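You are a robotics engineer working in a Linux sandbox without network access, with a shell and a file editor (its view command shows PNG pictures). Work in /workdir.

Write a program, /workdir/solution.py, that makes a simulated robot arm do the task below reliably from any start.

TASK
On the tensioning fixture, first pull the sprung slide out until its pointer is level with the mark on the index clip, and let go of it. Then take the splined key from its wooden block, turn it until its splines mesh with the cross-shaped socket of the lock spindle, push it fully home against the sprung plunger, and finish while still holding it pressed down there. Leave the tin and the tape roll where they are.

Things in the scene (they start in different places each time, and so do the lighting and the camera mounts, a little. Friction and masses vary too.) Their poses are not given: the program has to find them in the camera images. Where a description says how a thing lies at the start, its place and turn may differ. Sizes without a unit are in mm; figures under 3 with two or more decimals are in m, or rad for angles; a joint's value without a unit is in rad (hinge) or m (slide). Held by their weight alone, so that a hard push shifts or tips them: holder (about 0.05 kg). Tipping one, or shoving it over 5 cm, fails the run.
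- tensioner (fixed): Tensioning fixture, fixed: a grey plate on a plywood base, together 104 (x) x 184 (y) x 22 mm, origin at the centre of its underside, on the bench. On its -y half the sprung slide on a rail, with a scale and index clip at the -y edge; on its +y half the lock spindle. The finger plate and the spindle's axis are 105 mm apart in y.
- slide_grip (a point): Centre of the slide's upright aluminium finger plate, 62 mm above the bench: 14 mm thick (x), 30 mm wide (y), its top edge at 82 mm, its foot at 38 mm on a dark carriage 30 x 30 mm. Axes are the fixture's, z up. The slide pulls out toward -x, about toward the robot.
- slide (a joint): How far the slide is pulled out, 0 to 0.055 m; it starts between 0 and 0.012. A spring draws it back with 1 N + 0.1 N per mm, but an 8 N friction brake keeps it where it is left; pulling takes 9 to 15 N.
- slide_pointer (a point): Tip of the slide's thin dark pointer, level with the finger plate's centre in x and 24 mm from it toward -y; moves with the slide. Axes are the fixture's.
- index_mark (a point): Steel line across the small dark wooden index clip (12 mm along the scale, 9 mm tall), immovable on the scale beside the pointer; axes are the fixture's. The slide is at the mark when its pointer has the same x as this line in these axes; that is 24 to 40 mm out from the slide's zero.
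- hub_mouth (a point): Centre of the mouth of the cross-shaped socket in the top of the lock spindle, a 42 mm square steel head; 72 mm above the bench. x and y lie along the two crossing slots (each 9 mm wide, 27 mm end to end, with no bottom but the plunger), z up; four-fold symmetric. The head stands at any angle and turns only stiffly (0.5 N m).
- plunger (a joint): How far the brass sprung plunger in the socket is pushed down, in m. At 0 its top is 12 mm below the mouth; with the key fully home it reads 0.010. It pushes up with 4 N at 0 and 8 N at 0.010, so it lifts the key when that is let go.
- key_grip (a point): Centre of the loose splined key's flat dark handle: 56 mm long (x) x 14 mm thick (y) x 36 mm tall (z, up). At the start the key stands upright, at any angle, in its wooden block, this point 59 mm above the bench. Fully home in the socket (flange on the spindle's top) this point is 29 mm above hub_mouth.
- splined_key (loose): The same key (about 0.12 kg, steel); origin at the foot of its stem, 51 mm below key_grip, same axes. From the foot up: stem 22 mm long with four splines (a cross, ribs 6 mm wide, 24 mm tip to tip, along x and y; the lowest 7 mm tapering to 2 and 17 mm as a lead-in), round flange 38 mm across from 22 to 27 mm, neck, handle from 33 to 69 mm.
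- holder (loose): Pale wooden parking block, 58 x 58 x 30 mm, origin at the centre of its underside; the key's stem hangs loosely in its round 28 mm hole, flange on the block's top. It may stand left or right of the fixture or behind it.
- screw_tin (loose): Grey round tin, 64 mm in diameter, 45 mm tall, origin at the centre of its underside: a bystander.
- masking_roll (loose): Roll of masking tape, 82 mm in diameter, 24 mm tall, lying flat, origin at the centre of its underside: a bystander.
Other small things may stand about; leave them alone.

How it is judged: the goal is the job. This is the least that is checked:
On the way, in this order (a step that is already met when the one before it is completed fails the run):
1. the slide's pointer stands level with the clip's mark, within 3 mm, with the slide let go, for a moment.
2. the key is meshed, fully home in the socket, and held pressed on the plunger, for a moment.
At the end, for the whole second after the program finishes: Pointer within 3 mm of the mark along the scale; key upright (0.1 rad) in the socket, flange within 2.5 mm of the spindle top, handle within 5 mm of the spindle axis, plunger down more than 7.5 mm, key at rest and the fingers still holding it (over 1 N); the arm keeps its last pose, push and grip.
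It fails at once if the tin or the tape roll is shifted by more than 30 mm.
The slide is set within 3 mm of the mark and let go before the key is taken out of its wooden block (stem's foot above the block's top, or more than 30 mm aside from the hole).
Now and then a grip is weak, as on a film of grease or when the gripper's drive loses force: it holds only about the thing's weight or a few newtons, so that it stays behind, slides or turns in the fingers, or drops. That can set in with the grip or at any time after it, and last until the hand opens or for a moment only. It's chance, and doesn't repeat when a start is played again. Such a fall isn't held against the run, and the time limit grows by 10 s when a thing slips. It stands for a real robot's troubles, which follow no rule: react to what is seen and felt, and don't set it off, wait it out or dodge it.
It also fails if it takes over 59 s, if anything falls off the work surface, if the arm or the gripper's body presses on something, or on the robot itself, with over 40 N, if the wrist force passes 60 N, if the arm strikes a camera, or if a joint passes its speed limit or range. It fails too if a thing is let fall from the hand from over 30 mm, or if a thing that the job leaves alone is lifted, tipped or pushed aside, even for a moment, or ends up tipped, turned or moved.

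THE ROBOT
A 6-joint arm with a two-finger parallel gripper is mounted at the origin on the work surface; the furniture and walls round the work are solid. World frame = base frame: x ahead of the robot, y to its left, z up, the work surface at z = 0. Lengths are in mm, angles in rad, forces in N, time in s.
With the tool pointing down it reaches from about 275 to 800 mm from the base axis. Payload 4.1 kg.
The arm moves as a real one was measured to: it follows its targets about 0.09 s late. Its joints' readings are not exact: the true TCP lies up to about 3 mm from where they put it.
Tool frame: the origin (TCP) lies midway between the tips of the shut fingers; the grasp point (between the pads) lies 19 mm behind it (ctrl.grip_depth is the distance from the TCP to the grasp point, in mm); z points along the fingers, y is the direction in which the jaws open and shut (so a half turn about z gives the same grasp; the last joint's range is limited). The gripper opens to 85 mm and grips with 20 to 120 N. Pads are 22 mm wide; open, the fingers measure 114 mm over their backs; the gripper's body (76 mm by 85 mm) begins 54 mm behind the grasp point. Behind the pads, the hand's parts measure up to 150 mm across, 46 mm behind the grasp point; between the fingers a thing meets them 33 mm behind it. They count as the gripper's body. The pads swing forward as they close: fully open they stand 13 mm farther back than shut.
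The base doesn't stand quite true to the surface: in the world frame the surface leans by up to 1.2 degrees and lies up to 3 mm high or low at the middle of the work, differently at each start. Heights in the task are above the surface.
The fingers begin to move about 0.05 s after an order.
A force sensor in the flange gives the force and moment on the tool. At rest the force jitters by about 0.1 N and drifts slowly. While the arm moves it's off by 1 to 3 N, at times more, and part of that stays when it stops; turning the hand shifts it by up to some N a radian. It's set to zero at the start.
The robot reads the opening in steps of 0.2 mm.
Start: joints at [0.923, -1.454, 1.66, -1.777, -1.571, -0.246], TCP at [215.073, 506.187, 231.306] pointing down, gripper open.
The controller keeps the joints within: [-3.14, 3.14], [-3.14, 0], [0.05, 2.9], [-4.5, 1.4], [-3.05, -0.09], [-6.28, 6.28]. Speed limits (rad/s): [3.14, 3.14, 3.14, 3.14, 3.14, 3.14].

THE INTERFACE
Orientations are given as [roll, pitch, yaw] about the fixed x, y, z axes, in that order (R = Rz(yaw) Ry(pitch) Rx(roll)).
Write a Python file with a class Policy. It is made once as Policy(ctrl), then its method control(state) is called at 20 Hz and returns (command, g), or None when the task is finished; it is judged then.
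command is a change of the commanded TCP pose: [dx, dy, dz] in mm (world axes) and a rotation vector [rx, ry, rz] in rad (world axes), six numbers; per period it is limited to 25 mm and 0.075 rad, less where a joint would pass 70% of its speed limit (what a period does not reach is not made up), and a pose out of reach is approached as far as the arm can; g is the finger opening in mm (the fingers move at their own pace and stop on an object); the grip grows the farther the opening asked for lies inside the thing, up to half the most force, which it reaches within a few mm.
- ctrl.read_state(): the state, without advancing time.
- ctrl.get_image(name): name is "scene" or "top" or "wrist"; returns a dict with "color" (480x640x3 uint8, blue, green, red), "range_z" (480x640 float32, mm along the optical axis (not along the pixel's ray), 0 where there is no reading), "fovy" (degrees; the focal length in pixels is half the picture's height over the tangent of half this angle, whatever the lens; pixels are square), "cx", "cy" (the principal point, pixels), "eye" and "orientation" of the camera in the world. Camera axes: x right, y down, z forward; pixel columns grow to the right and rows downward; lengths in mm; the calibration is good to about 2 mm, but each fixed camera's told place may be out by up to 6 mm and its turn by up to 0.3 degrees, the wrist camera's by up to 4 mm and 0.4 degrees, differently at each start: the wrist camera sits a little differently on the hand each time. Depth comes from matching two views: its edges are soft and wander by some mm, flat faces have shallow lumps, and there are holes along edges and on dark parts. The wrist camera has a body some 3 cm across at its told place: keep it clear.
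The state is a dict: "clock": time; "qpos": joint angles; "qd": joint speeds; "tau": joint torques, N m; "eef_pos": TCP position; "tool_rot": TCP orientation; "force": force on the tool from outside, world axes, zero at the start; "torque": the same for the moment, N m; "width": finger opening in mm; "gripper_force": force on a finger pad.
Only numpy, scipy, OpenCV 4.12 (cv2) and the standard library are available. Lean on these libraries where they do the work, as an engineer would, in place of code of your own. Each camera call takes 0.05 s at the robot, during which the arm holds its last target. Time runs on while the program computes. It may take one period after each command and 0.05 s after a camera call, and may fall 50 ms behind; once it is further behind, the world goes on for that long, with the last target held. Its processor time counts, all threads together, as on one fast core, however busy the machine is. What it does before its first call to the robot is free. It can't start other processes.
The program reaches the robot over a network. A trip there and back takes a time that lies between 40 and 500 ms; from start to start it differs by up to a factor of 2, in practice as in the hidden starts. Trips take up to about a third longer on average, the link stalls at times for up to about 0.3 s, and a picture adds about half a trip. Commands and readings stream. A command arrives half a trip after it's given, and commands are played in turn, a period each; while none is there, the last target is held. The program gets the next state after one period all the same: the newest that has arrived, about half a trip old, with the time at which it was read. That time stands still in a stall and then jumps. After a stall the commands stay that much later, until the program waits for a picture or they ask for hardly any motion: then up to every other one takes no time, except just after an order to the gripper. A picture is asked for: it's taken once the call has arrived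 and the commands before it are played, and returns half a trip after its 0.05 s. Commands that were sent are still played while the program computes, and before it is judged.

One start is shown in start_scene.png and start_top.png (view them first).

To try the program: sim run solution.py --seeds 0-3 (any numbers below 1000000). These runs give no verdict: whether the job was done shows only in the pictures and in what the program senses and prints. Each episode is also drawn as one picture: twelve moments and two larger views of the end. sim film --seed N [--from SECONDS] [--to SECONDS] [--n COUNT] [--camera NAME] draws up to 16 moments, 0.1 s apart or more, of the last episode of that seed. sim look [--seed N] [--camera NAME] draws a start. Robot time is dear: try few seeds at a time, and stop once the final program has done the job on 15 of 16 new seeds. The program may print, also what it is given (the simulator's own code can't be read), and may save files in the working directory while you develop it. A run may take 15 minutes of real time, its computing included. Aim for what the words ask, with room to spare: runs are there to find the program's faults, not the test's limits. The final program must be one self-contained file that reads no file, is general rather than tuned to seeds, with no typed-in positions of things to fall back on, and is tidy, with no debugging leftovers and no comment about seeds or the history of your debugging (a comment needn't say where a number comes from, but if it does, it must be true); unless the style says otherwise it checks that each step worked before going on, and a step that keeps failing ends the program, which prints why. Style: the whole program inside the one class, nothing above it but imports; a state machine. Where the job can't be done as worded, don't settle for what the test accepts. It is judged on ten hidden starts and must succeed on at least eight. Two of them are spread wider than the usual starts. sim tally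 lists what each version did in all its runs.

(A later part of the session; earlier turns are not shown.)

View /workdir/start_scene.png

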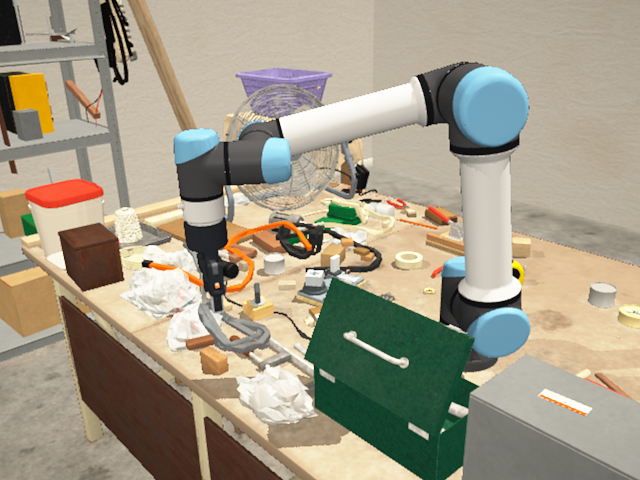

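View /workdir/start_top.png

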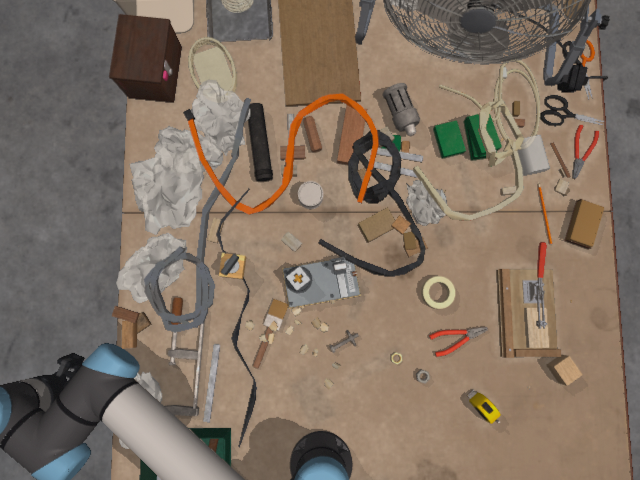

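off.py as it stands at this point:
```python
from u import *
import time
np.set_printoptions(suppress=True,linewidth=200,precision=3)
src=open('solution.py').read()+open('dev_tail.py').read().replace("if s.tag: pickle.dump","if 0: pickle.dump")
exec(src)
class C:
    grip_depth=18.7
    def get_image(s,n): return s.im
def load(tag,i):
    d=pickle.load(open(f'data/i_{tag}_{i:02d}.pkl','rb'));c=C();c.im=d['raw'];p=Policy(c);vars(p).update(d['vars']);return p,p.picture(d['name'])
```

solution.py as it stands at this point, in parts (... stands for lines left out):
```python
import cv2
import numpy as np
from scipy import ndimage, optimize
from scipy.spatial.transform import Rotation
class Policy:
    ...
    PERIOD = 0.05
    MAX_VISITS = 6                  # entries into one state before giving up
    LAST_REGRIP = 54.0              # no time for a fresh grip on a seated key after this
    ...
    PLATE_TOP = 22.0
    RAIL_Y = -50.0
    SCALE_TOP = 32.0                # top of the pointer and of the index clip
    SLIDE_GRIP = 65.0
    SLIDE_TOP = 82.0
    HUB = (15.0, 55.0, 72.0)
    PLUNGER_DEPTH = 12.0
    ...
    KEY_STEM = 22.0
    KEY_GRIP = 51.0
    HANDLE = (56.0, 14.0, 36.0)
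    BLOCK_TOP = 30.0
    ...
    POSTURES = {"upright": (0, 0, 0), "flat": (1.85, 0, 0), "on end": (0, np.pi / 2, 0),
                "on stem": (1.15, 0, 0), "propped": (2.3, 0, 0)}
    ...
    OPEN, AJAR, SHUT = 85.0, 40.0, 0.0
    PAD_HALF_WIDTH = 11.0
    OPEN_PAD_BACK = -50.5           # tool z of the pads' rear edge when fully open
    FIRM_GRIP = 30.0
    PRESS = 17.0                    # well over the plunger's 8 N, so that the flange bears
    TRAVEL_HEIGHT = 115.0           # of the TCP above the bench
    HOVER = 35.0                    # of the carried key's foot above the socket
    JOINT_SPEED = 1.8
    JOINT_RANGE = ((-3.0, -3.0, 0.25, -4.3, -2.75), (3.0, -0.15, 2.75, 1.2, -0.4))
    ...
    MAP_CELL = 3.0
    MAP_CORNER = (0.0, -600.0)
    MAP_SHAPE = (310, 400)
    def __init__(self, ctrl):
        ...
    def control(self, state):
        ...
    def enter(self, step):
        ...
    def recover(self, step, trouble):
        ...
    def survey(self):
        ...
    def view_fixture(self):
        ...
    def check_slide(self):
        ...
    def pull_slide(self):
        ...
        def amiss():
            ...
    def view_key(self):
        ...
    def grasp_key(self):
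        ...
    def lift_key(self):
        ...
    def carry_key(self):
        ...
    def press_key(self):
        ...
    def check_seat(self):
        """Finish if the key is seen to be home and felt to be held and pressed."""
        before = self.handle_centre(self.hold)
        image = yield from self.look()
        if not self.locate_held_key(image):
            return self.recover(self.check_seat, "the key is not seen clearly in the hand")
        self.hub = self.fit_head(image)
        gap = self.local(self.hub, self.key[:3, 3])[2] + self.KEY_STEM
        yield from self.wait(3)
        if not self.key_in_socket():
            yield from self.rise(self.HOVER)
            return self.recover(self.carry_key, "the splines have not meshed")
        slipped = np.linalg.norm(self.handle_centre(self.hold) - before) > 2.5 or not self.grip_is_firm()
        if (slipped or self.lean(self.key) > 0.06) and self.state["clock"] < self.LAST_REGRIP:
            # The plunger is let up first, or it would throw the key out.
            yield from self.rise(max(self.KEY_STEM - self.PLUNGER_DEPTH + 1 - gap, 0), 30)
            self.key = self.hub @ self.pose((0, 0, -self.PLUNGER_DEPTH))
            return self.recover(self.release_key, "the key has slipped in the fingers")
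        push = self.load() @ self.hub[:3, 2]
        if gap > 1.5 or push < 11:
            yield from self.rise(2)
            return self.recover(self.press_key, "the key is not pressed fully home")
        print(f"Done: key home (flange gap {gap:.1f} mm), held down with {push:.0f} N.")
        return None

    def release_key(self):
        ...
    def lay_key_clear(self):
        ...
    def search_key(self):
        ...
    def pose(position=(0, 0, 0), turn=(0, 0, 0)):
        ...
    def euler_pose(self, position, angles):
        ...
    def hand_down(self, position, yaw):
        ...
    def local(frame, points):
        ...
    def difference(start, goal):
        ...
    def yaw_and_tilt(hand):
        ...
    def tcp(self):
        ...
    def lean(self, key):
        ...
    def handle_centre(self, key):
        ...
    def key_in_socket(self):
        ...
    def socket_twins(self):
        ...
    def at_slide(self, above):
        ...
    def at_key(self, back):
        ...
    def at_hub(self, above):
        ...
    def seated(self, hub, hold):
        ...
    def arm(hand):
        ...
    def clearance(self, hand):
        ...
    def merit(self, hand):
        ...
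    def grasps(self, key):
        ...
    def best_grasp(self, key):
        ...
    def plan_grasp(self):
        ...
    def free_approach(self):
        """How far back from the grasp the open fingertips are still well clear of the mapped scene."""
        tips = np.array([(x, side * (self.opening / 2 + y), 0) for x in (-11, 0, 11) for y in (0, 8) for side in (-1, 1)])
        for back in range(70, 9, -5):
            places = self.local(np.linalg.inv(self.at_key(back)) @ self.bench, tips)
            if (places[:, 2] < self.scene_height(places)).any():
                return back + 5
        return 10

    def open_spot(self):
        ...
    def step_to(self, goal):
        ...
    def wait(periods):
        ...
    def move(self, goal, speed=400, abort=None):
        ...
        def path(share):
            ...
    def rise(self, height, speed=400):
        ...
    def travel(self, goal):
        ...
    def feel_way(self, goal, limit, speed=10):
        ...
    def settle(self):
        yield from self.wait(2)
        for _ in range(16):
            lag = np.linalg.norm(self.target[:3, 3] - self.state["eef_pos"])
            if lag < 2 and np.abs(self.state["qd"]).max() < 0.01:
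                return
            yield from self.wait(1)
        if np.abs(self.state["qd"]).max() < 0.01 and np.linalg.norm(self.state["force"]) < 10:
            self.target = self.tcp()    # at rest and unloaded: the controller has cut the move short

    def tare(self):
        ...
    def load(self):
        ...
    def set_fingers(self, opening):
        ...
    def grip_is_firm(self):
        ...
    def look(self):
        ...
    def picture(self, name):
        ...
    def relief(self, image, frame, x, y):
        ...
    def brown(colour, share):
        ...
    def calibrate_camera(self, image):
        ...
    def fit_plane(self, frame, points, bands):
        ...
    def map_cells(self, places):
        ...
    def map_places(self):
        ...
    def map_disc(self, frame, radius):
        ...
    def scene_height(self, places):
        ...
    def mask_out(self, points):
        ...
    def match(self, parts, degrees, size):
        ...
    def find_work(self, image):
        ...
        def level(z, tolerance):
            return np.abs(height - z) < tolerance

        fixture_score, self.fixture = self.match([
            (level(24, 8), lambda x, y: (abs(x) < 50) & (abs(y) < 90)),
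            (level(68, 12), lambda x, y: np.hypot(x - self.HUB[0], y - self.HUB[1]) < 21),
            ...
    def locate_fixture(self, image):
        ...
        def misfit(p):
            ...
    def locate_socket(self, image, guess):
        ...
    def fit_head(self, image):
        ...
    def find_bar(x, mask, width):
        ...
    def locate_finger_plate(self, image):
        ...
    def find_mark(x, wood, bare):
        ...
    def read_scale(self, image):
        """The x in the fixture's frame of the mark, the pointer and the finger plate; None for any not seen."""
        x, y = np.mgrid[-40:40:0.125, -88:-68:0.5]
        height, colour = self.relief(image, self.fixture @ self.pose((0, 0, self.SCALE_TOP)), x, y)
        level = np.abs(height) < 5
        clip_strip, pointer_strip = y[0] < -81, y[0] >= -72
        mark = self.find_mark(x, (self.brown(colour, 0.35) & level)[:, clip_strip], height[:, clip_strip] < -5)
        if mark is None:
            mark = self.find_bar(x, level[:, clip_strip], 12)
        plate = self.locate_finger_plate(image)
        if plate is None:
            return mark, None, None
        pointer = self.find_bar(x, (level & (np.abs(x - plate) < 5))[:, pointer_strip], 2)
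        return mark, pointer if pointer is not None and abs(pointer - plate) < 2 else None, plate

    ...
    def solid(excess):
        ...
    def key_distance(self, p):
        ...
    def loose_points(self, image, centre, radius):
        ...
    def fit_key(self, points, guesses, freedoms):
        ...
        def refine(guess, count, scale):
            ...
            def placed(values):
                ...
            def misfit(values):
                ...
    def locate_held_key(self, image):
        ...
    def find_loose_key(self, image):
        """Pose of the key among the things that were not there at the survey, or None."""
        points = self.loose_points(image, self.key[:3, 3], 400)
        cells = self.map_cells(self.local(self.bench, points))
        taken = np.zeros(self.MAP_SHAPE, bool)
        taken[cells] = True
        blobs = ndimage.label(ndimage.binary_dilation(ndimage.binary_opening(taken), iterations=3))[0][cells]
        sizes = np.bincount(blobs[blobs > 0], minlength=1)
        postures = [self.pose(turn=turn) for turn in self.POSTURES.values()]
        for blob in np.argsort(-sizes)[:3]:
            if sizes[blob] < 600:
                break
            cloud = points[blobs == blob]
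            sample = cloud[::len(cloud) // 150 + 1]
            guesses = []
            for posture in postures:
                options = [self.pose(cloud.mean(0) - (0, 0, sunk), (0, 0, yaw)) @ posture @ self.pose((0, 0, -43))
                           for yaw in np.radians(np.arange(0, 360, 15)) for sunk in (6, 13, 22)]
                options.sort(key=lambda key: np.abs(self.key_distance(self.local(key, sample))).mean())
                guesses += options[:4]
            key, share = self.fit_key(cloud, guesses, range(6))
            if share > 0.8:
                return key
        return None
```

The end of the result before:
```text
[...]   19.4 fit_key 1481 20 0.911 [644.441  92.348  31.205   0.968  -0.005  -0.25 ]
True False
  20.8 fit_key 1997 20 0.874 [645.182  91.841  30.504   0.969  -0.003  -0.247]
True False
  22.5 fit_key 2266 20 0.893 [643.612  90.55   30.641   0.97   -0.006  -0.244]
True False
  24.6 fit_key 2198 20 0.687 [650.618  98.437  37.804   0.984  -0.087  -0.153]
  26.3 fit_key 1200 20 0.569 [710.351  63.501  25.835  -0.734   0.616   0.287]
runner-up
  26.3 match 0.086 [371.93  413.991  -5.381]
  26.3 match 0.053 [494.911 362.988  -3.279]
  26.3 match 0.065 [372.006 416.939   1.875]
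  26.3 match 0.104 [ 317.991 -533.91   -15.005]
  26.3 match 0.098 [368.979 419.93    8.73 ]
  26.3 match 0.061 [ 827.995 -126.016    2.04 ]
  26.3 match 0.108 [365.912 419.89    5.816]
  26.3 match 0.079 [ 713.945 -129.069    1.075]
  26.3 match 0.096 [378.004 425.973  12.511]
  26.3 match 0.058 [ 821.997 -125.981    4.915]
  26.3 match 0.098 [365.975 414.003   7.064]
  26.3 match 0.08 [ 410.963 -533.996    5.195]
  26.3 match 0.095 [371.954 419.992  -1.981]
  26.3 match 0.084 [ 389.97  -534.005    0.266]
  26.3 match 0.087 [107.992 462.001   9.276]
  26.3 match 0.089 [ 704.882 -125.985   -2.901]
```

```bash
cd /workdir; python3 - <<'E'
s=open('solution.py').read()
def rep(a,b):
    global s
    assert s.count(a)==1,(s.count(a),a)
    s=s.replace(a,b)
rep('''        if plate is None:
            return mark, None, None
        pointer = self.find_bar(x, (level & (np.abs(x - plate) < 5))[:, pointer_strip], 2)
        return mark, pointer if pointer is not None and abs(pointer - plate) < 2 else None, plate
''','''        # A gripped plate merges with the pads, but then the hand tells where it is.
        expected = self.local(self.fixture, self.state["eef_pos"])[0] if plate is None else plate
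        pointer = self.find_bar(x, (level & (np.abs(x - expected) < 5))[:, pointer_strip], 2)
        if pointer is not None and abs(pointer - expected) > 2:
            pointer = None
        return mark, pointer, plate
''')
rep('''            (level(68, 12),''','''            (level(22, 6), lambda x, y: (abs(x + 33) < 14) & (abs(y - 25) < 60)),
            (level(68, 12),''')
open('solution.py','w').write(s)
E
python3 -c "
from off import *
for tag in (370774,415298,374105,397675,419759,401389,385435):
  for i in (4,5):
    p,im=load(tag,i);p.read_scale(im)
for fn in sorted(glob.glob('data/p0*'))[:4]:
    d=pickle.load(open(fn,'rb'));p.ctrl.im=d['top'];im=p.picture('top');p.find_work(im)
    for f in (p.key,p.fixture@p.pose(p.HUB)): im['points'][np.linalg.norm(im['points'][:,:2]-f[:2,3],axis=1)<45,2]=0
    p.find_work(im)
"
cat > slip_tail.py <<'E'

_Q = Policy
class Policy(_Q):
    n=0
    def control(s,st):
        r=_Q.control(s,st)
        if s.n or (s.cur in('press_key','carry_key') and s.local(s.hub,(s.target@s.hold)[:3,3])[2]<LEVEL): s.n+=1
        if r is not None and 0<s.n<7: return r[0],15.5
        return r
E
(cat solution.py dev_tail.py slip_tail.py; echo "LEVEL=-16") > slip1.py;(cat solution.py dev_tail.py slip_tail.py; echo "LEVEL=20") > slip2.py
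sim run slip1.py --seeds 8 | grep -v -e match -e _slide;sim run slip2.py --seeds 9 | grep -v -e match -e _slide
```

```text
  9.2 scale -10.75 -9.464 None
  9.8 scale -10.875 -10.509 None
  9.1 scale -2.625 -1.174 None
  9.6 scale -2.625 -2.559 None
  9.9 scale -10.75 -9.773 None
  10.5 scale -10.75 -10.617 None
  8.9 scale 0.125 1.664 None
  9.4 scale 0.125 0.206 None
  8.9 scale -7.375 -5.927 None
  9.4 scale -7.375 -7.199 None
  8.5 scale 2.75 3.812 None
  9.0 scale 2.75 3.035 None
  9.2 scale -7.5 -6.489 -6.128
  9.7 scale -7.5 -7.409 None
  9.7 match 0.274 [ 452.929 -105.009   -5.216]
  9.7 match 0.539 [407.929 218.991  -5.279]
  9.7 match 0.021 [ 797.878 -396.016    0.389]
  9.7 match 0.053 [494.911 362.988  -3.279]
  9.7 match 0.241 [441.     33.002  -5.235]
  9.7 match 0.614 [447.004 287.962  -0.747]
  9.7 match 0.016 [ 791.993 -395.925  -13.373]
  9.7 match 0.104 [ 317.991 -533.91   -15.005]
  9.7 match 0.247 [440.998 -87.006   0.883]
  9.7 match 0.533 [488.987 191.955   5.687]
  9.7 match 0.025 [ 801.006 -389.98    -2.392]
  9.7 match 0.061 [ 827.995 -126.016    2.04 ]
  9.7 match 0.269 [440.95   41.937   0.424]
  9.7 match 0.571 [452.922 251.902   4.356]
  9.7 match 0.02 [374.909 434.886   6.206]
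  9.7 match 0.079 [ 713.945 -129.069    1.075]
seed 8: ran (35.49 s, 0.88 s of it while the program computed)
  peaks (forces smoothed over 0.04 s; joint_speed as a share of its limit): {'wrist_N': 26.13, 'joint_speed': 0.5}
  printed:
    tag 382155
    0.0 -> view_fixture
      5.0 socket [ 0.119 -0.856 -0.028 -0.    -0.    -0.036]
      6.0 scale 3.0 27.559 26.801
      9.2 scale 2.625 3.439 None
      9.7 scale 2.625 2.744 None
      11.3 scale 2.75 2.391 1.976
    Slide set and let go, 0.4 mm off the mark.
    11.3 -> view_key
      13.2 fit_key 3284 1 0.996 [ 2.614 -0.462  0.48   0.     0.     0.044]
    13.2 -> grasp_key
    15.2 -> lift_key
      15.8 fit_key 5737 1 0.999 [-0.103  0.165  0.158  0.     0.005  0.   ]
    16.6 -> carry_key
      18.9 fit_key 5725 1 0.999 [ 0.011  0.099 -0.099 -0.    -0.    -0.   ]
      18.9 socket [0.925 0.628 0.136 0.    0.    0.001]
    20.0 -> press_key
    26.6 -> check_seat
      26.7 fit_key 5480 1 0.999 [-2.320e-01 -1.250e-01 -4.667e+00  0.000e+00  1.000e-03  0.000e+00]
      26.7 head [-0.455 -0.746 -0.171] foot [ -1.331  -0.489 -22.005] lean 0.005 load [ 0.79  -0.034 16.686]
    27.6 s: the key has slipped in the fingers; going to release_key.
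    27.6 -> release_key
    29.0 -> view_key
      29.6 fit_key 4191 1 0.996 [0.09  0.532 0.255 0.    0.    0.003]
    29.6 -> grasp_key
    31.5 -> press_key
    33.7 -> check_seat
      33.8 fit_key 5772 1 0.998 [-0.055  0.143  0.231  0.     0.003  0.   ]
      33.8 head [ 0.061 -0.288  0.096] foot [ -0.722   0.087 -22.158] lean 0.006 load [-1.94   1.09  16.874]
    Done: key home (flange gap -0.2 mm), held down with 17 N.
    34.1 -> end
seed 8 drawn, picture: /workdir/pics/film_21_8.png
1 run
seed 9: ran (25.4 s, 0.99 s of it while the program computed)
  peaks (forces smoothed over 0.04 s; joint_speed as a share of its limit): {'wrist_N': 21.04, 'joint_speed': 0.32}
  printed:
    tag 390001
    0.0 -> view_fixture
      4.9 socket [-2.170e-01 -1.264e+00  4.500e-02 -1.000e-03 -2.000e-03 -8.900e-02]
      5.8 scale -0.375 27.413 27.299
      9.0 scale -0.875 0.172 None
      9.4 scale -0.875 -1.014 None
      10.8 scale -0.75 -0.633 -1.193
    Slide set and let go, 0.1 mm off the mark.
    10.8 -> view_key
      12.7 fit_key 3187 1 1.0 [ 4.238  2.347 -0.083  0.     0.     0.027]
    12.7 -> grasp_key
    14.7 -> lift_key
      15.2 fit_key 6037 1 1.0 [0.252 0.107 0.391 0.    0.006 0.   ]
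    16.0 -> carry_key
      18.1 fit_key 6087 1 1.0 [-0.175 -0.061 -0.102 -0.    -0.005 -0.   ]
      18.1 socket [-6.760e-01  1.659e+00  2.740e-01 -0.000e+00 -0.000e+00 -1.000e-03]
    19.2 -> press_key
    23.6 -> check_seat
      23.7 fit_key 5810 1 0.999 [0.857 0.008 0.091 0.    0.02  0.   ]
      23.7 head [ 0.436 -0.664 -0.242] foot [ -0.379   0.444 -21.993] lean 0.017 load [-2.346  0.83  16.767]
    Done: key home (flange gap 0.0 mm), held down with 17 N.
    24.0 -> end
seed 9 drawn, picture: /workdir/pics/film_22_9.png
1 run
```

```bash
cd /workdir; python3 - <<'E'
s=open('solution.py').read()
def rep(a,b):
    global s
    assert s.count(a)==1,(s.count(a),a)
    s=s.replace(a,b)
i=s.index('        postures = [self.pose(turn=turn)')
s=s[:i]+'''        for blob in np.argsort(-sizes)[:3]:
            if sizes[blob] < 600:
                break
            cloud = points[blobs == blob]
            key, share = self.fit_key(cloud, self.guess_key(cloud, "upright"), (0, 1, 2, 5))
            if share < 0.9:
                guesses = [guess for posture in self.POSTURES for guess in self.guess_key(cloud, posture)]
                key, share = self.fit_key(cloud, guesses, range(6))
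            if share > 0.8:
                return key
        return None

    def guess_key(self, cloud, posture):
        """The few poses of a key in that posture that come closest to the points."""
        sample = cloud[::len(cloud) // 150 + 1]
        centre = self.local(self.bench, cloud.mean(0))
        resting = self.pose(turn=self.POSTURES[posture]) @ self.pose((0, 0, -43))
        guesses = [self.bench @ self.pose(centre - (0, 0, sunk), (0, 0, yaw)) @ resting
                   for yaw in np.radians(np.arange(0, 360, 15)) for sunk in (6, 13, 22)]
        return sorted(guesses, key=lambda key: np.abs(self.key_distance(self.local(key, sample))).mean())[:4]
'''
rep('''        if np.abs(self.state["qd"]).max() < 0.01 and np.linalg.norm(self.state["force"]) < 10:''','''        if still and lag > 5 and np.linalg.norm(self.state["force"]) < 15:''')
rep('''            if lag < 2 and np.abs(self.state["qd"]).max() < 0.01:''','''            still = np.abs(self.state["qd"]).max() < 0.01
            if still and lag < 2.5:''')
rep('''        print(f"Done: key home (flange gap {gap:.1f} mm), held down with {push:.0f} N.")
''','''        if slipped:
            print("The grip has slipped, and no time is left to renew it.")
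        print(f"Done: key home (flange gap {gap:.1f} mm, lean {self.lean(self.key):.3f} rad), "
              f"held down with {push:.0f} N.")
''')
rep('''for x in (-11, 0, 11) for y in (0, 8) for side in (-1, 1)])''','''
                         for x in (-11, 0, 11) for y in (0, 8) for side in (-1, 1)])''')
s=s.replace(' \n','\n')
open('solution.py','w').write(s)
E
awk 'length>120{print FILENAME": "FNR}' solution.py; wc -l solution.py
python3 -c "
from off import *
for tag,i in ((382155,7),(390001,7),(382155,11)):
    p,im=load(tag,i);print(p.key[:3,3],p.find_loose_key(im)[:3,3])
q,im=load(385435,1);q.find_work(im)
p,im=load(385435,10);p.grey_scene=np.where(p.scene==82,82,q.grey_scene);k=p.find_loose_key(im)
"; sed -n 60,285p solution.py
```

```bash
cd /workdir; sim run solution.py --seeds 100-103
```

```text
937 solution.py
  13.2 fit_key 3284 4 0.996 [ 461.138 -375.687    9.804    0.01     0.004    1.   ]
[ 458.621 -374.998    9.323] [ 461.138 -375.687    9.804]
  12.7 fit_key 3187 4 1.0 [ 546.913 -336.344   10.649    0.014    0.017    1.   ]
[ 542.678 -338.124   10.736] [ 546.913 -336.344   10.649]
  29.6 fit_key 4152 4 0.996 [432.246  17.239  61.244   0.01    0.004   1.   ]
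[432.135  16.678  61.012] [432.246  17.239  61.244]
  0.0 match 0.251 [440.947  38.936   0.552]
  0.0 match 0.591 [452.917 251.901   4.498]
  19.4 fit_key 1481 4 0.238 [680.436  90.736   1.529  -0.008  -0.017   1.   ]
  19.4 fit_key 1481 20 0.911 [644.441  92.348  31.205   0.968  -0.005  -0.25 ]
    def __init__(self, ctrl):
        cv2.setNumThreads(1)
        self.ctrl = ctrl
        self.state = None
        self.target = None          # commanded TCP pose
        self.opening = self.OPEN
        self.force_zero = np.zeros(3)
        self.camera_error = np.zeros(3)
        self.mount = None           # wrist camera in the tool frame
        self.bench = self.fixture = self.hub = self.key = None
        self.scene = None           # height map of everything but the key
        self.grey_scene = None      # the same without what colour alone tells from the key
        self.slide_x = self.mark_x = None
        self.hold = None            # key in the tool frame
        self.span = None            # width of the key between the pads
        self.insertable = True      # whether that grasp lets the hand seat the key
        self.holding = False
        self.visits = {}
        self.trouble = ""
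        self.activity = self.survey()

    def control(self, state):
        self.state = state
        if self.target is None:
            self.target = self.tcp()
        if self.holding and state["width"] < self.span / 2:
            self.holding = False
            self.key = self.tcp() @ self.hold
            self.enter(self.recover(self.search_key, "the key has left the fingers"))
        while self.activity is not None:
            try:
                return next(self.activity), self.opening
            except StopIteration as end:
                self.enter(end.value)
        return None

    def enter(self, step):
        self.activity = None
        if step is None:
            return
        name = step.__name__
        self.visits[name] = self.visits.get(name, 0) + 1
        if self.visits[name] > self.MAX_VISITS:
            print(f"Stopped after {self.MAX_VISITS} tries of {name}: {self.trouble}.")
        else:
            self.activity = step()

    def recover(self, step, trouble):
        self.trouble = trouble
        print(f"{self.state['clock']:.1f} s: {trouble}; going to {step.__name__}.")
        return step

    # ------------------------------------------------------------------ states

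    def survey(self):
        """Calibrate the wrist camera and find the fixture and the key from above."""
        yield from self.wait(1)
        if not self.calibrate_camera(self.picture("wrist")):
            return self.recover(self.survey, "the wrist camera does not see the pads")
        if not self.find_work(self.picture("top")):
            return self.recover(self.survey, "the fixture or the key is not seen from above")
        return self.view_fixture

    def view_fixture(self):
        """Measure the fixture, the socket and the slide with the wrist camera."""
        self.opening = self.OPEN
        height = 135 + 10 * self.visits["view_fixture"]
        yield from self.travel(self.fixture @ self.hand_down((18, 32, height), -np.pi / 2))
        image = yield from self.look()
        if not self.locate_fixture(image):
            return self.recover(self.view_fixture, "the fixture's outline is unclear")
        self.hub = self.locate_socket(image, self.fixture @ self.pose(self.HUB))
        self.slide_x = self.locate_finger_plate(image)
        if self.hub is None or self.slide_x is None:
            return self.recover(self.view_fixture, "the socket or the finger plate is unclear")
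        return self.check_slide

    def check_slide(self):
        """With the hand clear of the slide, compare the pointer with the mark."""
        self.opening = self.AJAR
        yield from self.move(self.at_slide(55))
        mark, pointer, plate = self.read_scale((yield from self.look()))
        if mark is None or plate is None:
            return self.recover(self.view_fixture, "the index mark or the slide is not seen")
        self.mark_x, self.slide_x = mark, plate if pointer is None else pointer
        gap = self.mark_x - self.slide_x
        if abs(gap) > (1.0 if self.visits["check_slide"] < 3 else 1.5):
            self.trouble = f"the pointer is {abs(gap):.1f} mm off the mark"
            return self.pull_slide
        print(f"Slide set and let go, {abs(gap):.1f} mm off the mark.")
        slide = self.map_disc(self.fixture @ self.pose((self.slide_x, self.RAIL_Y, 0)), 26)
        self.scene[slide] = self.grey_scene[slide] = self.SLIDE_TOP
        return self.view_key

    def pull_slide(self):
        """Grip the finger plate, pull it to the mark and let go."""
        yield from self.move(self.at_slide(40))
        yield from self.move(self.at_slide(0), 120)
        yield from self.tare()
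        yield from self.set_fingers(self.SHUT)

        def amiss():
            return abs(self.state["width"] - 14) > 3 or np.linalg.norm(self.load()) > 38

        for _ in range(3):
            pull = self.pose(self.fixture[:3, 0] * (self.mark_x - self.slide_x))
            if not (yield from self.move(pull @ self.target, 35, amiss)):
                yield from self.set_fingers(min(self.state["width"] + 30, self.OPEN))
                yield from self.rise(55)
                return self.recover(self.check_slide, "the slide did not follow the fingers")
            mark, pointer, _ = self.read_scale((yield from self.look()))
            if mark is None or pointer is None:
                self.slide_x = self.mark_x
                break
            self.mark_x, self.slide_x = mark, pointer
            if abs(mark - pointer) < 0.4:
                break
        yield from self.set_fingers(self.AJAR)
        return self.check_slide

    def view_key(self):
        """Measure the key from close by and choose a grasp."""
        if not self.plan_grasp():
            return self.recover(self.search_key, "the key lies where the hand cannot grasp it")
        upright = self.lean(self.key) < 0.1
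        self.opening = self.AJAR if upright else self.OPEN
        yaw = self.yaw_and_tilt(self.at_key(0))[0]
        above = self.handle_centre(self.key) + (0, 0, 46 if upright else 85)
        yield from self.travel(self.hand_down(above, yaw) @ self.pose((-20 if upright else -45, 0, 0)))
        image = yield from self.look()
        points = self.loose_points(image, self.handle_centre(self.key), 45 if upright else 60)
        key, share = self.fit_key(points, [self.key], (0, 1, 2, 5) if upright else range(6))
        if share < 0.7 and not (upright and share * len(points) > 1800):
            return self.recover(self.search_key, "the key is not where it was expected")
        self.key = key
        self.mask_out(points[self.key_distance(self.local(key, points)) > 7])
        if not self.plan_grasp():
            return self.recover(self.search_key, "the key lies where the hand cannot grasp it")
        return self.grasp_key

    def grasp_key(self):
        """Close the fingers on the key's handle."""
        self.opening = max(self.AJAR, self.span + 14)
        if self.lean(self.key) < 0.1:
            yield from self.move(self.at_key(45))
            yield from self.move(self.at_key(0), 100)
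        else:
            yield from self.move(self.at_key(75))
            yield from self.move(self.at_key(self.free_approach()), 100)
            yield from self.tare()
            if (yield from self.feel_way(self.at_key(0), 8)):
                yield from self.move(self.at_key(75))
                return self.recover(self.search_key, "something is in the fingers' way")
        yield from self.tare()
        yield from self.set_fingers(self.SHUT)
        if not self.grip_is_firm():
            return self.recover(self.release_key, "the grip on the key is not firm")
        self.holding = True
        return self.press_key if self.key_in_socket() else self.lift_key

    def lift_key(self):
        """Lift the key a little and see that it has come along."""
        before = self.handle_centre(self.key)[2]
        yield from self.rise(12)
        seen = self.locate_held_key((yield from self.look()))
        risen = self.handle_centre(self.key)[2] - before
        if not seen or risen < 8 or not self.grip_is_firm():
            yield from self.rise(-np.clip(risen - 1.5, 0, 11))
            return self.recover(self.release_key, "the key did not come up with the hand")
        lowest = min(self.key[2, 3], self.handle_centre(self.key)[2] - self.KEY_GRIP)
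        yield from self.rise(max(self.hub[2, 3] + self.HOVER - lowest, 0))
        return self.carry_key if self.insertable else self.lay_key_clear

    def carry_key(self):
        """Turn the splines to the slots, measure key and socket in one picture and line them up."""
        self.hub = max(self.socket_twins(), key=lambda hub: self.merit(self.seated(hub, self.hold)))
        hover = self.at_hub(self.HOVER)
        from_above = hover[2, 2] < -0.95
        yield from self.move(hover @ self.pose((-48 if from_above else 0, 0, 0)), 300)
        image = yield from self.look()
        if not self.locate_held_key(image):
            return self.recover(self.carry_key, "the key is not seen clearly in the hand")
        hub = self.locate_socket(image, self.hub) if from_above else None
        self.hub = self.fit_head(image) if hub is None else hub
        self.force_zero = np.array(self.state["force"])
        yield from self.move(self.at_hub(self.HOVER - 10))
        yield from self.move(self.at_hub(7), 70)
        return self.press_key

    def press_key(self):
        """Push the key down the socket until it stops, then settle on the holding force."""
        yield from self.feel_way(self.at_hub(1.5 - self.KEY_STEM), 10)
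        if (yield from self.feel_way(self.at_hub(-self.KEY_STEM - 8), 13, speed=4)):
            for _ in range(12):
                excess = self.load() @ self.hub[:3, 2] - self.PRESS
                step = np.clip(0.008 * excess, -0.06, 0.15) * self.hub[:3, 2]
                yield self.step_to(self.pose(step) @ self.target)
        return self.check_seat

    def check_seat(self):
        """Finish if the key is seen to be home and felt to be held and pressed."""
        before = self.handle_centre(self.hold)
        image = yield from self.look()
        if not self.locate_held_key(image):
            return self.recover(self.check_seat, "the key is not seen clearly in the hand")
        self.hub = self.fit_head(image)
        gap = self.local(self.hub, self.key[:3, 3])[2] + self.KEY_STEM
        yield from self.wait(3)
        if not self.key_in_socket():
            yield from self.rise(self.HOVER)
            return self.recover(self.carry_key, "the splines have not meshed")
        slipped = np.linalg.norm(self.handle_centre(self.hold) - before) > 2.5 or not self.grip_is_firm()
        if (slipped or self.lean(self.key) > 0.06) and self.state["clock"] < self.LAST_REGRIP:
            # The plunger is let up first, or it would throw the key out.
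            yield from self.rise(max(self.KEY_STEM - self.PLUNGER_DEPTH + 1 - gap, 0), 30)
            self.key = self.hub @ self.pose((0, 0, -self.PLUNGER_DEPTH))
            return self.recover(self.release_key, "the key has slipped in the fingers")
        push = self.load() @ self.hub[:3, 2]
        if gap > 1.5 or push < 11:
            yield from self.rise(2)
            return self.recover(self.press_key, "the key is not pressed fully home")
        if slipped:
            print("The grip has slipped, and no time is left to renew it.")
        print(f"Done: key home (flange gap {gap:.1f} mm, lean {self.lean(self.key):.3f} rad), "
              f"held down with {push:.0f} N.")
        return None
```

```text
seed 100: ran (30.43 s, 0.82 s of it while the program computed)
  peaks (forces smoothed over 0.04 s; joint_speed as a share of its limit): {'wrist_N': 21.44, 'joint_speed': 0.5}
  printed:
    Slide set and let go, 0.3 mm off the mark.
    16.2 s: the key did not come up with the hand; going to release_key.
    Done: key home (flange gap 0.0 mm, lean 0.002 rad), held down with 17 N.
seed 101: ran (26.27 s, 0.83 s of it while the program computed)
  peaks (forces smoothed over 0.04 s; joint_speed as a share of its limit): {'wrist_N': 21.21, 'joint_speed': 0.47}
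  printed:
    Slide set and let go, 0.2 mm off the mark.
    Done: key home (flange gap 0.0 mm, lean 0.001 rad), held down with 17 N.
seed 102: ran (23.99 s, 0.88 s of it while the program computed)
  peaks (forces smoothed over 0.04 s; joint_speed as a share of its limit): {'wrist_N': 20.33, 'joint_speed': 0.28}
  printed:
    Slide set and let go, 0.3 mm off the mark.
    Done: key home (flange gap 0.1 mm, lean 0.003 rad), held down with 17 N.
seed 103: ran (25.43 s, 0.82 s of it while the program computed)
  peaks (forces smoothed over 0.04 s; joint_speed as a share of its limit): {'wrist_N': 22.09, 'joint_speed': 0.26}
  printed:
    Slide set and let go, 0.2 mm off the mark.
    Done: key home (flange gap -0.1 mm, lean 0.003 rad), held down with 17 N.
seed 100 drawn, picture: /workdir/pics/film_26_100.png
seed 101 drawn, picture: /workdir/pics/film_26_101.png
seed 102 drawn, picture: /workdir/pics/film_26_102.png
seed 103 drawn, picture: /workdir/pics/film_26_103.png
4 run
```

```bash
cd /workdir; sim run solution.py --seeds 104-109
```

```text
seed 104: ran (24.59 s, 0.94 s of it while the program computed)
  peaks (forces smoothed over 0.04 s; joint_speed as a share of its limit): {'wrist_N': 21.84, 'joint_speed': 0.22}
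  printed:
    Slide set and let go, 0.3 mm off the mark.
    Done: key home (flange gap -0.1 mm, lean 0.004 rad), held down with 17 N.
seed 105: ran (27.74 s, 0.93 s of it while the program computed)
  peaks (forces smoothed over 0.04 s; joint_speed as a share of its limit): {'wrist_N': 20.04, 'joint_speed': 0.42}
  printed:
    Slide set and let go, 0.0 mm off the mark.
    Done: key home (flange gap -0.1 mm, lean 0.004 rad), held down with 17 N.
seed 106: ran (26.06 s, 0.94 s of it while the program computed)
  peaks (forces smoothed over 0.04 s; joint_speed as a share of its limit): {'wrist_N': 20.64, 'joint_speed': 0.29}
  printed:
    Slide set and let go, 0.0 mm off the mark.
    Done: key home (flange gap 0.1 mm, lean 0.004 rad), held down with 17 N.
seed 107: ran (25.27 s, 0.93 s of it while the program computed)
  peaks (forces smoothed over 0.04 s; joint_speed as a share of its limit): {'wrist_N': 21.76, 'joint_speed': 0.45}
  printed:
    Slide set and let go, 0.0 mm off the mark.
    Done: key home (flange gap -0.1 mm, lean 0.002 rad), held down with 17 N.
seed 108: ran (25.21 s, 0.83 s of it while the program computed)
  peaks (forces smoothed over 0.04 s; joint_speed as a share of its limit): {'wrist_N': 20.26, 'joint_speed': 0.3}
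  printed:
    Slide set and let go, 0.0 mm off the mark.
    Done: key home (flange gap 0.0 mm, lean 0.004 rad), held down with 17 N.
seed 109: ran (27.4 s, 0.81 s of it while the program computed)
  peaks (forces smoothed over 0.04 s; joint_speed as a share of its limit): {'wrist_N': 22.5, 'joint_speed': 0.4}
  printed:
    Slide set and let go, 0.2 mm off the mark.
    Done: key home (flange gap -0.1 mm, lean 0.004 rad), held down with 16 N.
seed 104 drawn, picture: /workdir/pics/film_32_104.png
seed 105 drawn, picture: /workdir/pics/film_32_105.png
seed 106 drawn, picture: /workdir/pics/film_32_106.png
seed 107 drawn, picture: /workdir/pics/film_32_107.png
seed 108 drawn, picture: /workdir/pics/film_32_108.png
seed 109 drawn, picture: /workdir/pics/film_32_109.png
6 run
```

```bash
cd /workdir; sim run solution.py --seeds 110-115; python3 -c "
import cv2,glob,numpy as np
ims=[cv2.imread(glob.glob(f'pics/film_*_{s}.png')[0])[675:] for s in range(100,116)]
for k,fn in ((0,'m.png'),(600,'m2.png')):
  t=[cv2.resize(i[:,k:k+600],(480,360),interpolation=cv2.INTER_AREA) for i in ims]
  cv2.imwrite(fn,np.vstack([np.hstack(t[i:i+4]) for i in range(0,16,4)]))"
```

View /workdir/m.png

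View /workdir/m2.png

```text
seed 110: ran (25.61 s, 0.92 s of it while the program computed)
  peaks (forces smoothed over 0.04 s; joint_speed as a share of its limit): {'wrist_N': 18.72, 'joint_speed': 0.43}
  printed:
    Slide set and let go, 0.1 mm off the mark.
    Done: key home (flange gap -0.1 mm, lean 0.001 rad), held down with 17 N.
seed 111: ran (26.13 s, 0.9 s of it while the program computed)
  peaks (forces smoothed over 0.04 s; joint_speed as a share of its limit): {'wrist_N': 20.52, 'joint_speed': 0.3}
  printed:
    Slide set and let go, 0.4 mm off the mark.
    Done: key home (flange gap -0.0 mm, lean 0.001 rad), held down with 17 N.
seed 112: ran (26.92 s, 0.92 s of it while the program computed)
  peaks (forces smoothed over 0.04 s; joint_speed as a share of its limit): {'wrist_N': 22.53, 'joint_speed': 0.4}
  printed:
    Slide set and let go, 0.1 mm off the mark.
    Done: key home (flange gap -0.0 mm, lean 0.002 rad), held down with 16 N.
seed 113: ran (26.32 s, 0.92 s of it while the program computed)
  peaks (forces smoothed over 0.04 s; joint_speed as a share of its limit): {'wrist_N': 20.03, 'joint_speed': 0.45}
  printed:
    Slide set and let go, 0.1 mm off the mark.
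    Done: key home (flange gap -0.2 mm, lean 0.004 rad), held down with 17 N.
seed 114: ran (24.69 s, 0.8 s of it while the program computed)
  peaks (forces smoothed over 0.04 s; joint_speed as a share of its limit): {'wrist_N': 26.69, 'joint_speed': 0.31}
  printed:
    Slide set and let go, 0.5 mm off the mark.
    Done: key home (flange gap 0.1 mm, lean 0.004 rad), held down with 16 N.
seed 115: ran (26.4 s, 0.88 s of it while the program computed)
  peaks (forces smoothed over 0.04 s; joint_speed as a share of its limit): {'wrist_N': 22.17, 'joint_speed': 0.45}
  printed:
    Slide set and let go, 0.7 mm off the mark.
    Done: key home (flange gap 0.2 mm, lean 0.001 rad), held down with 17 N.
seed 110 drawn, picture: /workdir/pics/film_38_110.png
seed 111 drawn, picture: /workdir/pics/film_38_111.png
seed 112 drawn, picture: /workdir/pics/film_38_112.png
seed 113 drawn, picture: /workdir/pics/film_38_113.png
seed 114 drawn, picture: /workdir/pics/film_38_114.png
seed 115 drawn, picture: /workdir/pics/film_38_115.png
6 run
```

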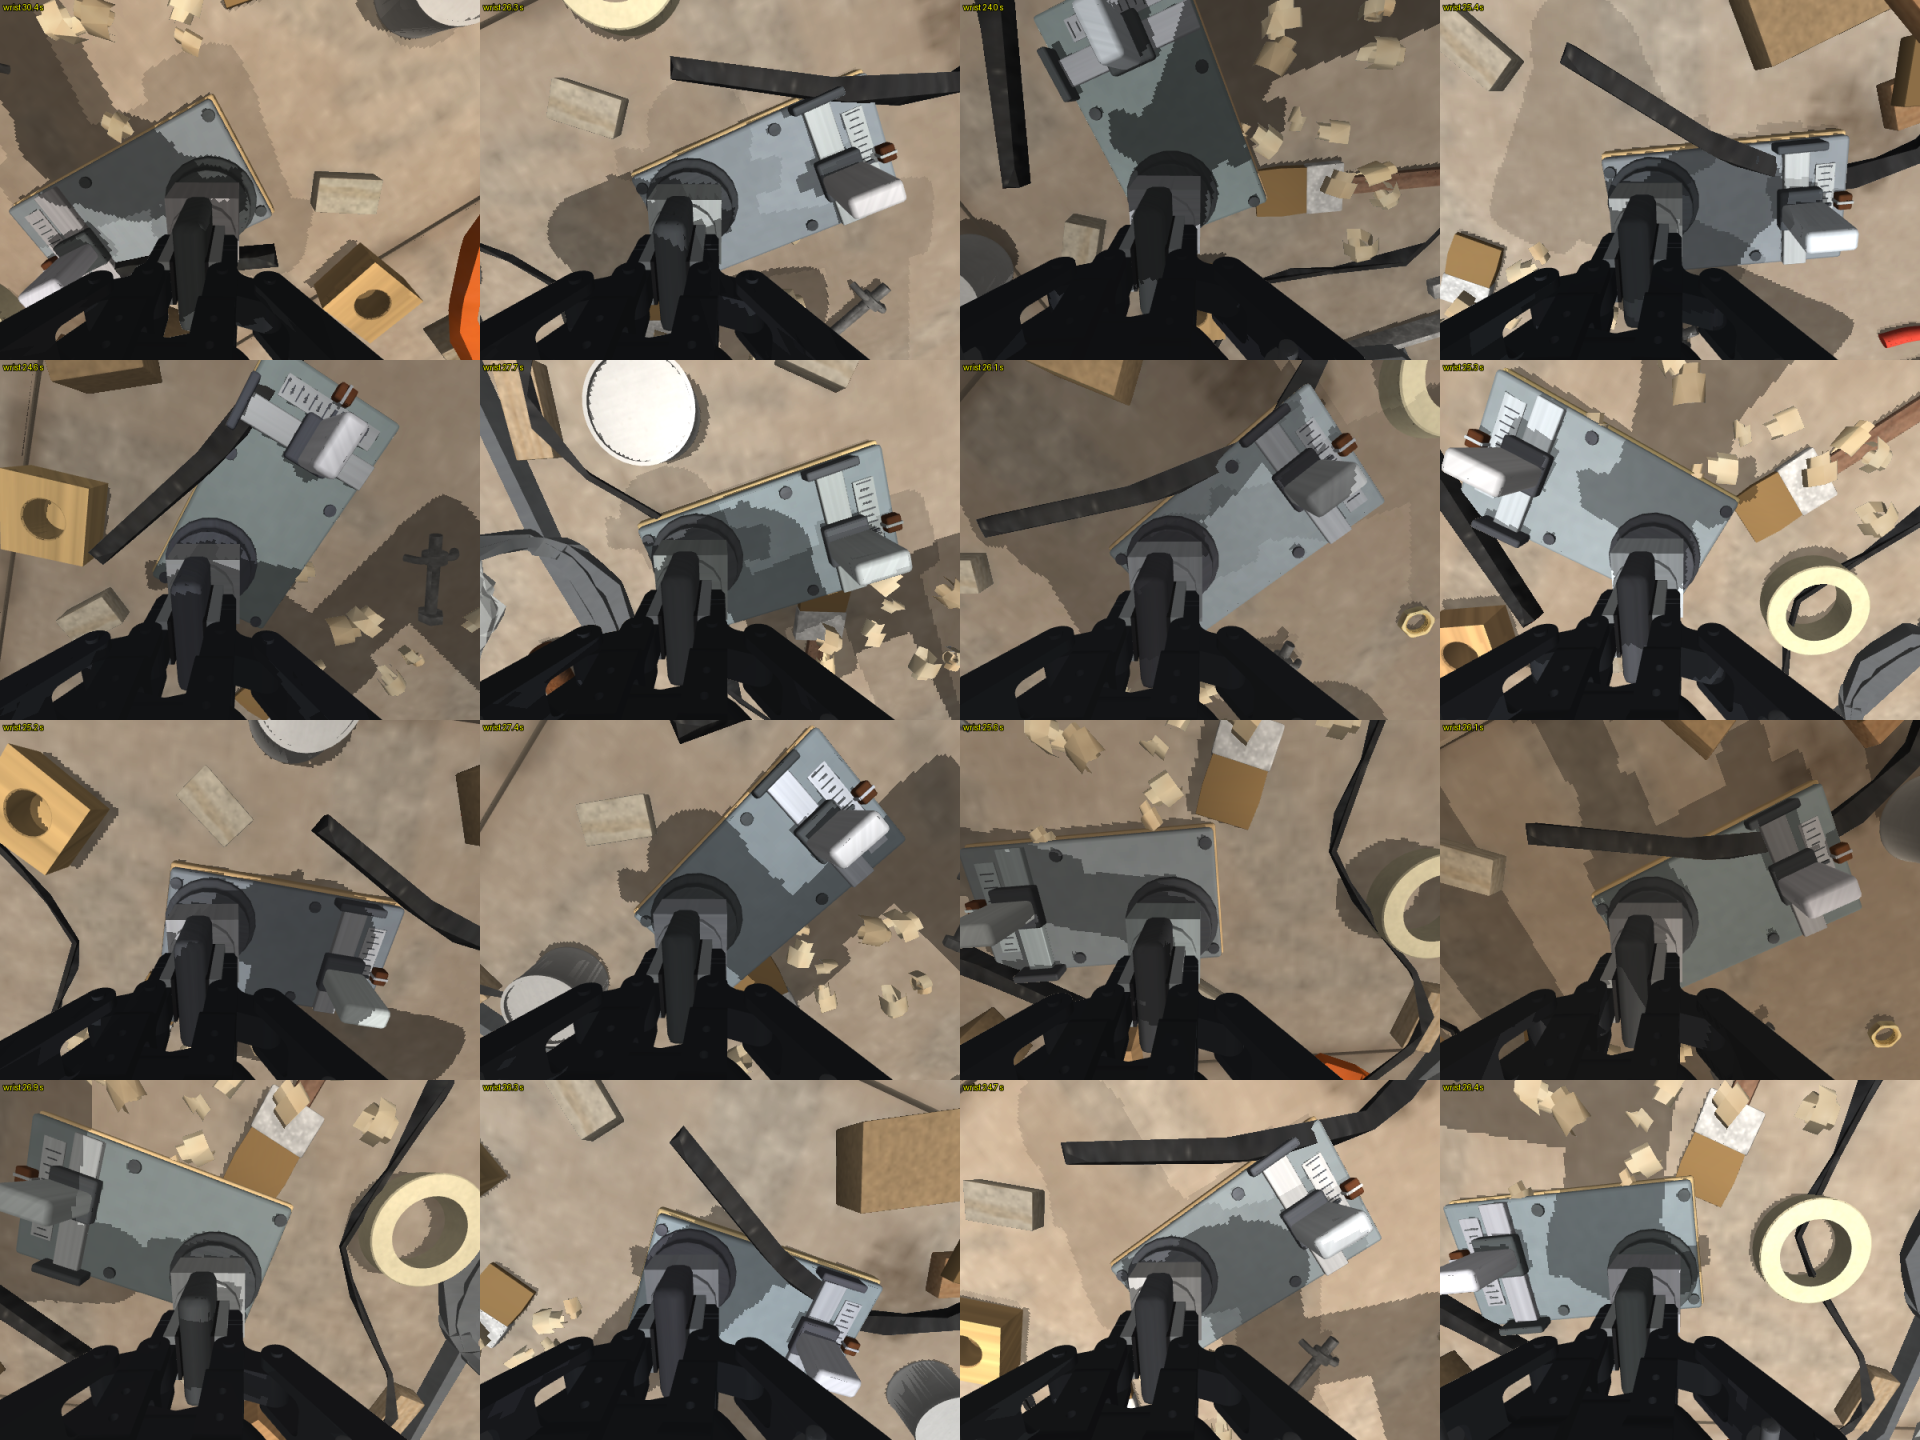

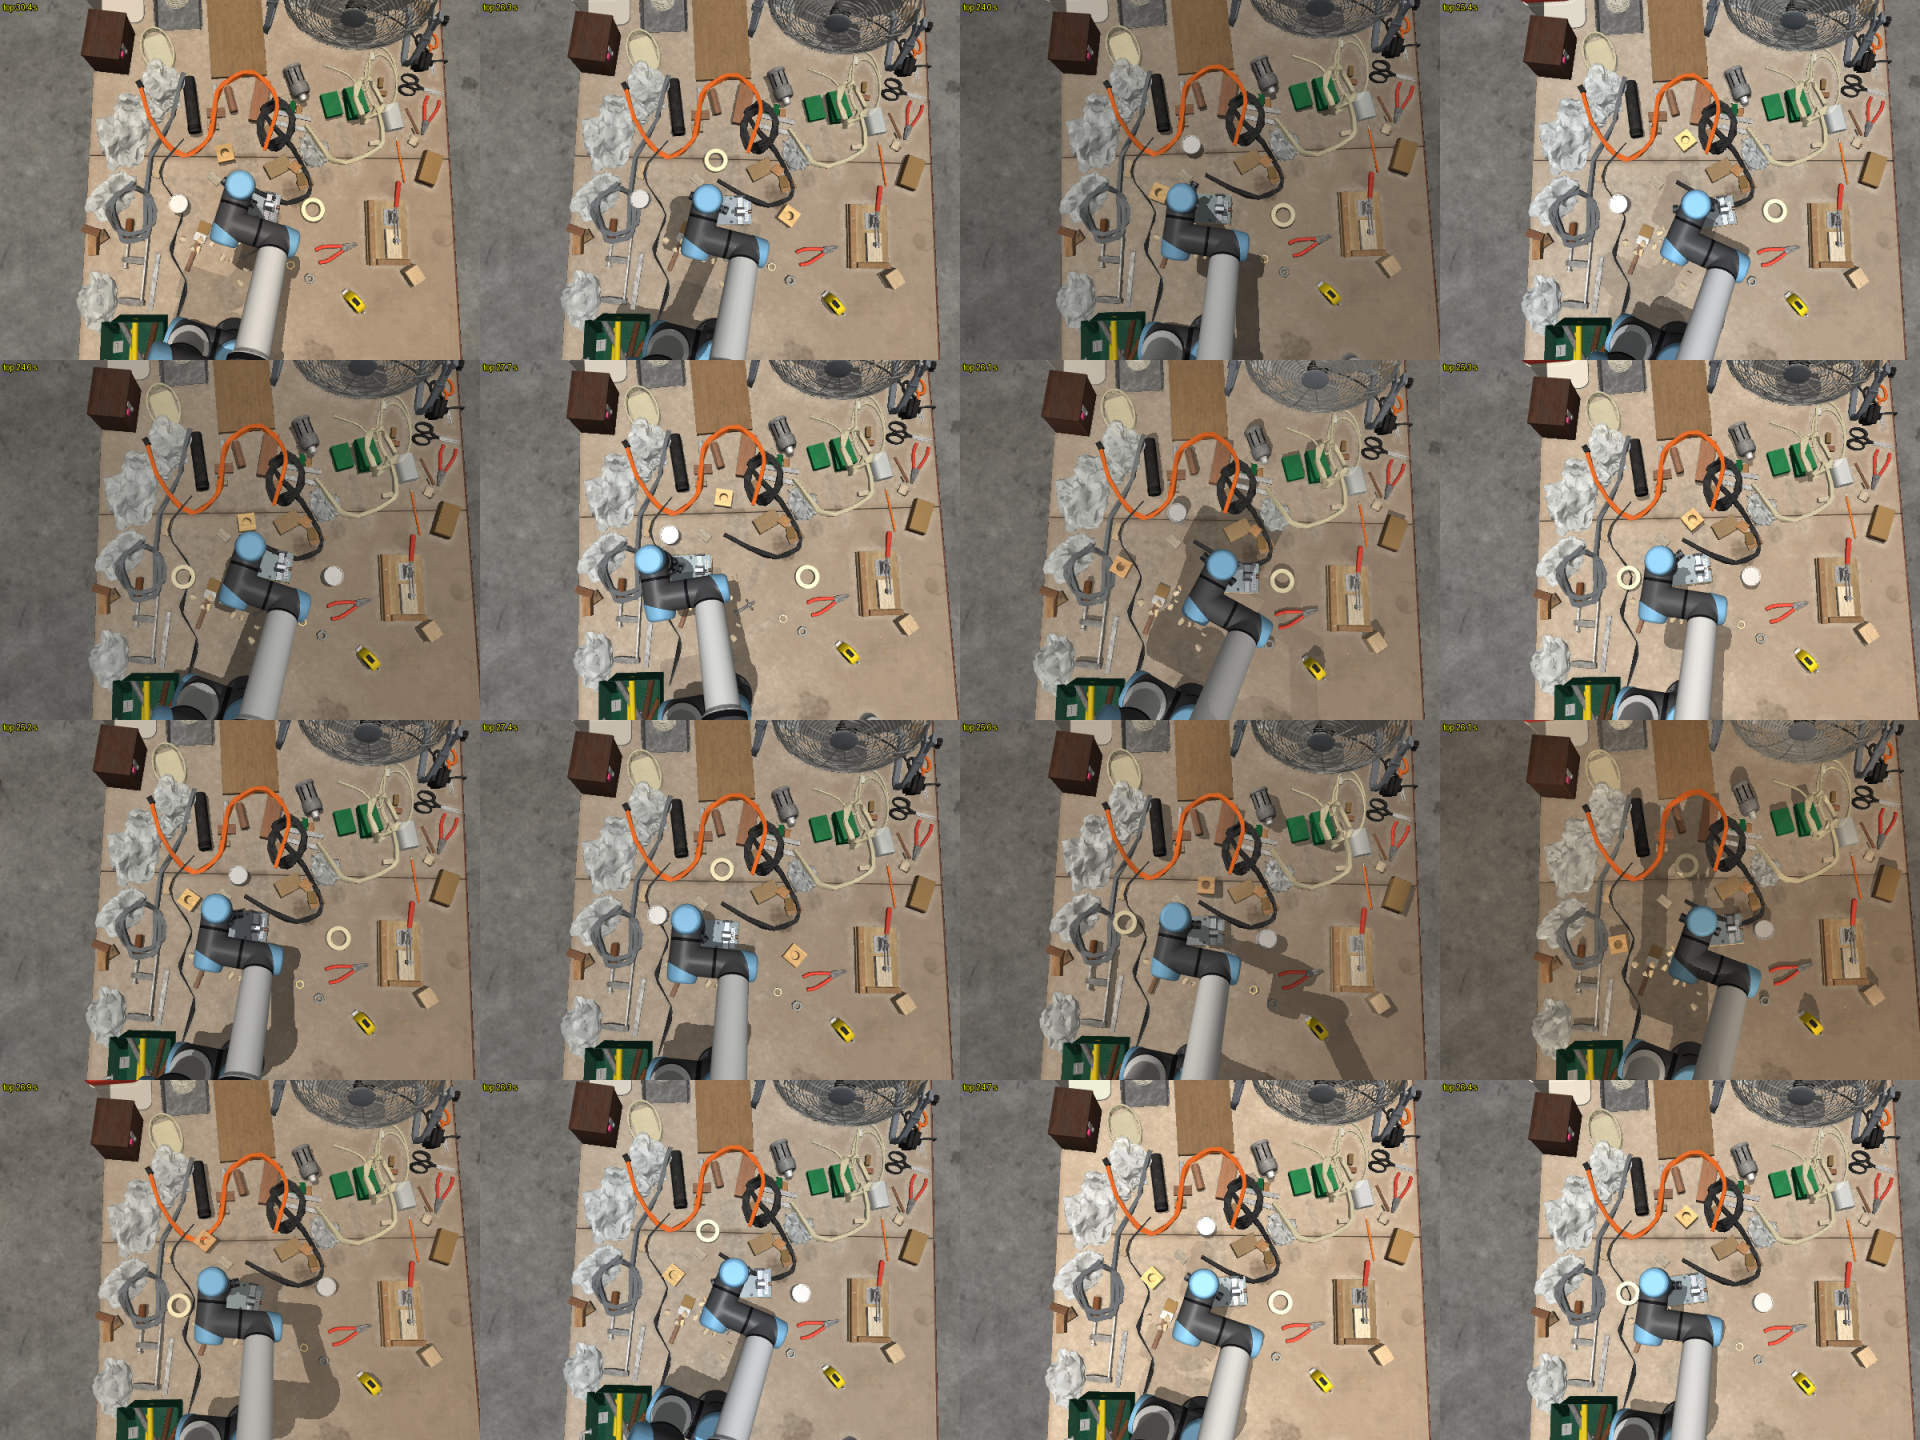

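```bash
cd /workdir; sim tally; grep -n -i -E "seed|debug|pickle|open\(|note\(" solution.py; python3 -c "
import ast;print([type(n).__name__ for n in ast.parse(open('solution.py').read()).body])"; mkdir -p dev; mv a1.py a2.py base.py dev.py dev_tail.py drop*.py slip*.py off.py u.py probe*.py m.png m2.png data dev/; rm -rf __pycache__; ls
```

```text
version 1, probe0.py: 8 runs, on seeds 0-7; peak wrist force 0 N, highest fall 0 mm, largest shift of a thing to be left alone 0 mm
version 2, probe1.py: 3 runs, on seeds 2-4; peak wrist force 2 N, highest fall 0 mm, largest shift of a thing to be left alone 0 mm
version 3, dev.py: 1 runs, on seeds 2; peak wrist force 20 N, highest fall 0 mm, largest shift of a thing to be left alone 0 mm
version 4, dev.py: 3 runs, on seeds 3-5; peak wrist force 22 N, highest fall 0 mm, largest shift of a thing to be left alone 0 mm
version 5, drop.py: 2 runs, on seeds 0-1; peak wrist force 16 N, highest fall 54 mm, largest shift of a thing to be left alone 176 mm
version 6, drop.py: 3 runs, on seeds 0,6-7; peak wrist force 38 N, highest fall 73 mm, largest shift of a thing to be left alone 3 mm
version 7, slip1.py: 1 runs, on seeds 8; peak wrist force 26 N, highest fall 0 mm, largest shift of a thing to be left alone 0 mm
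version 8, slip2.py: 1 runs, on seeds 9; peak wrist force 21 N, highest fall 0 mm, largest shift of a thing to be left alone 0 mm
version 9, solution.py as it stands: 16 runs, on seeds 100-115; peak wrist force 27 N, highest fall 0 mm, largest shift of a thing to be left alone 0 mm
['Import', 'Import', 'ImportFrom', 'ImportFrom', 'ClassDef']
dev
pics
solution.py
start_scene.png
start_top.png
```

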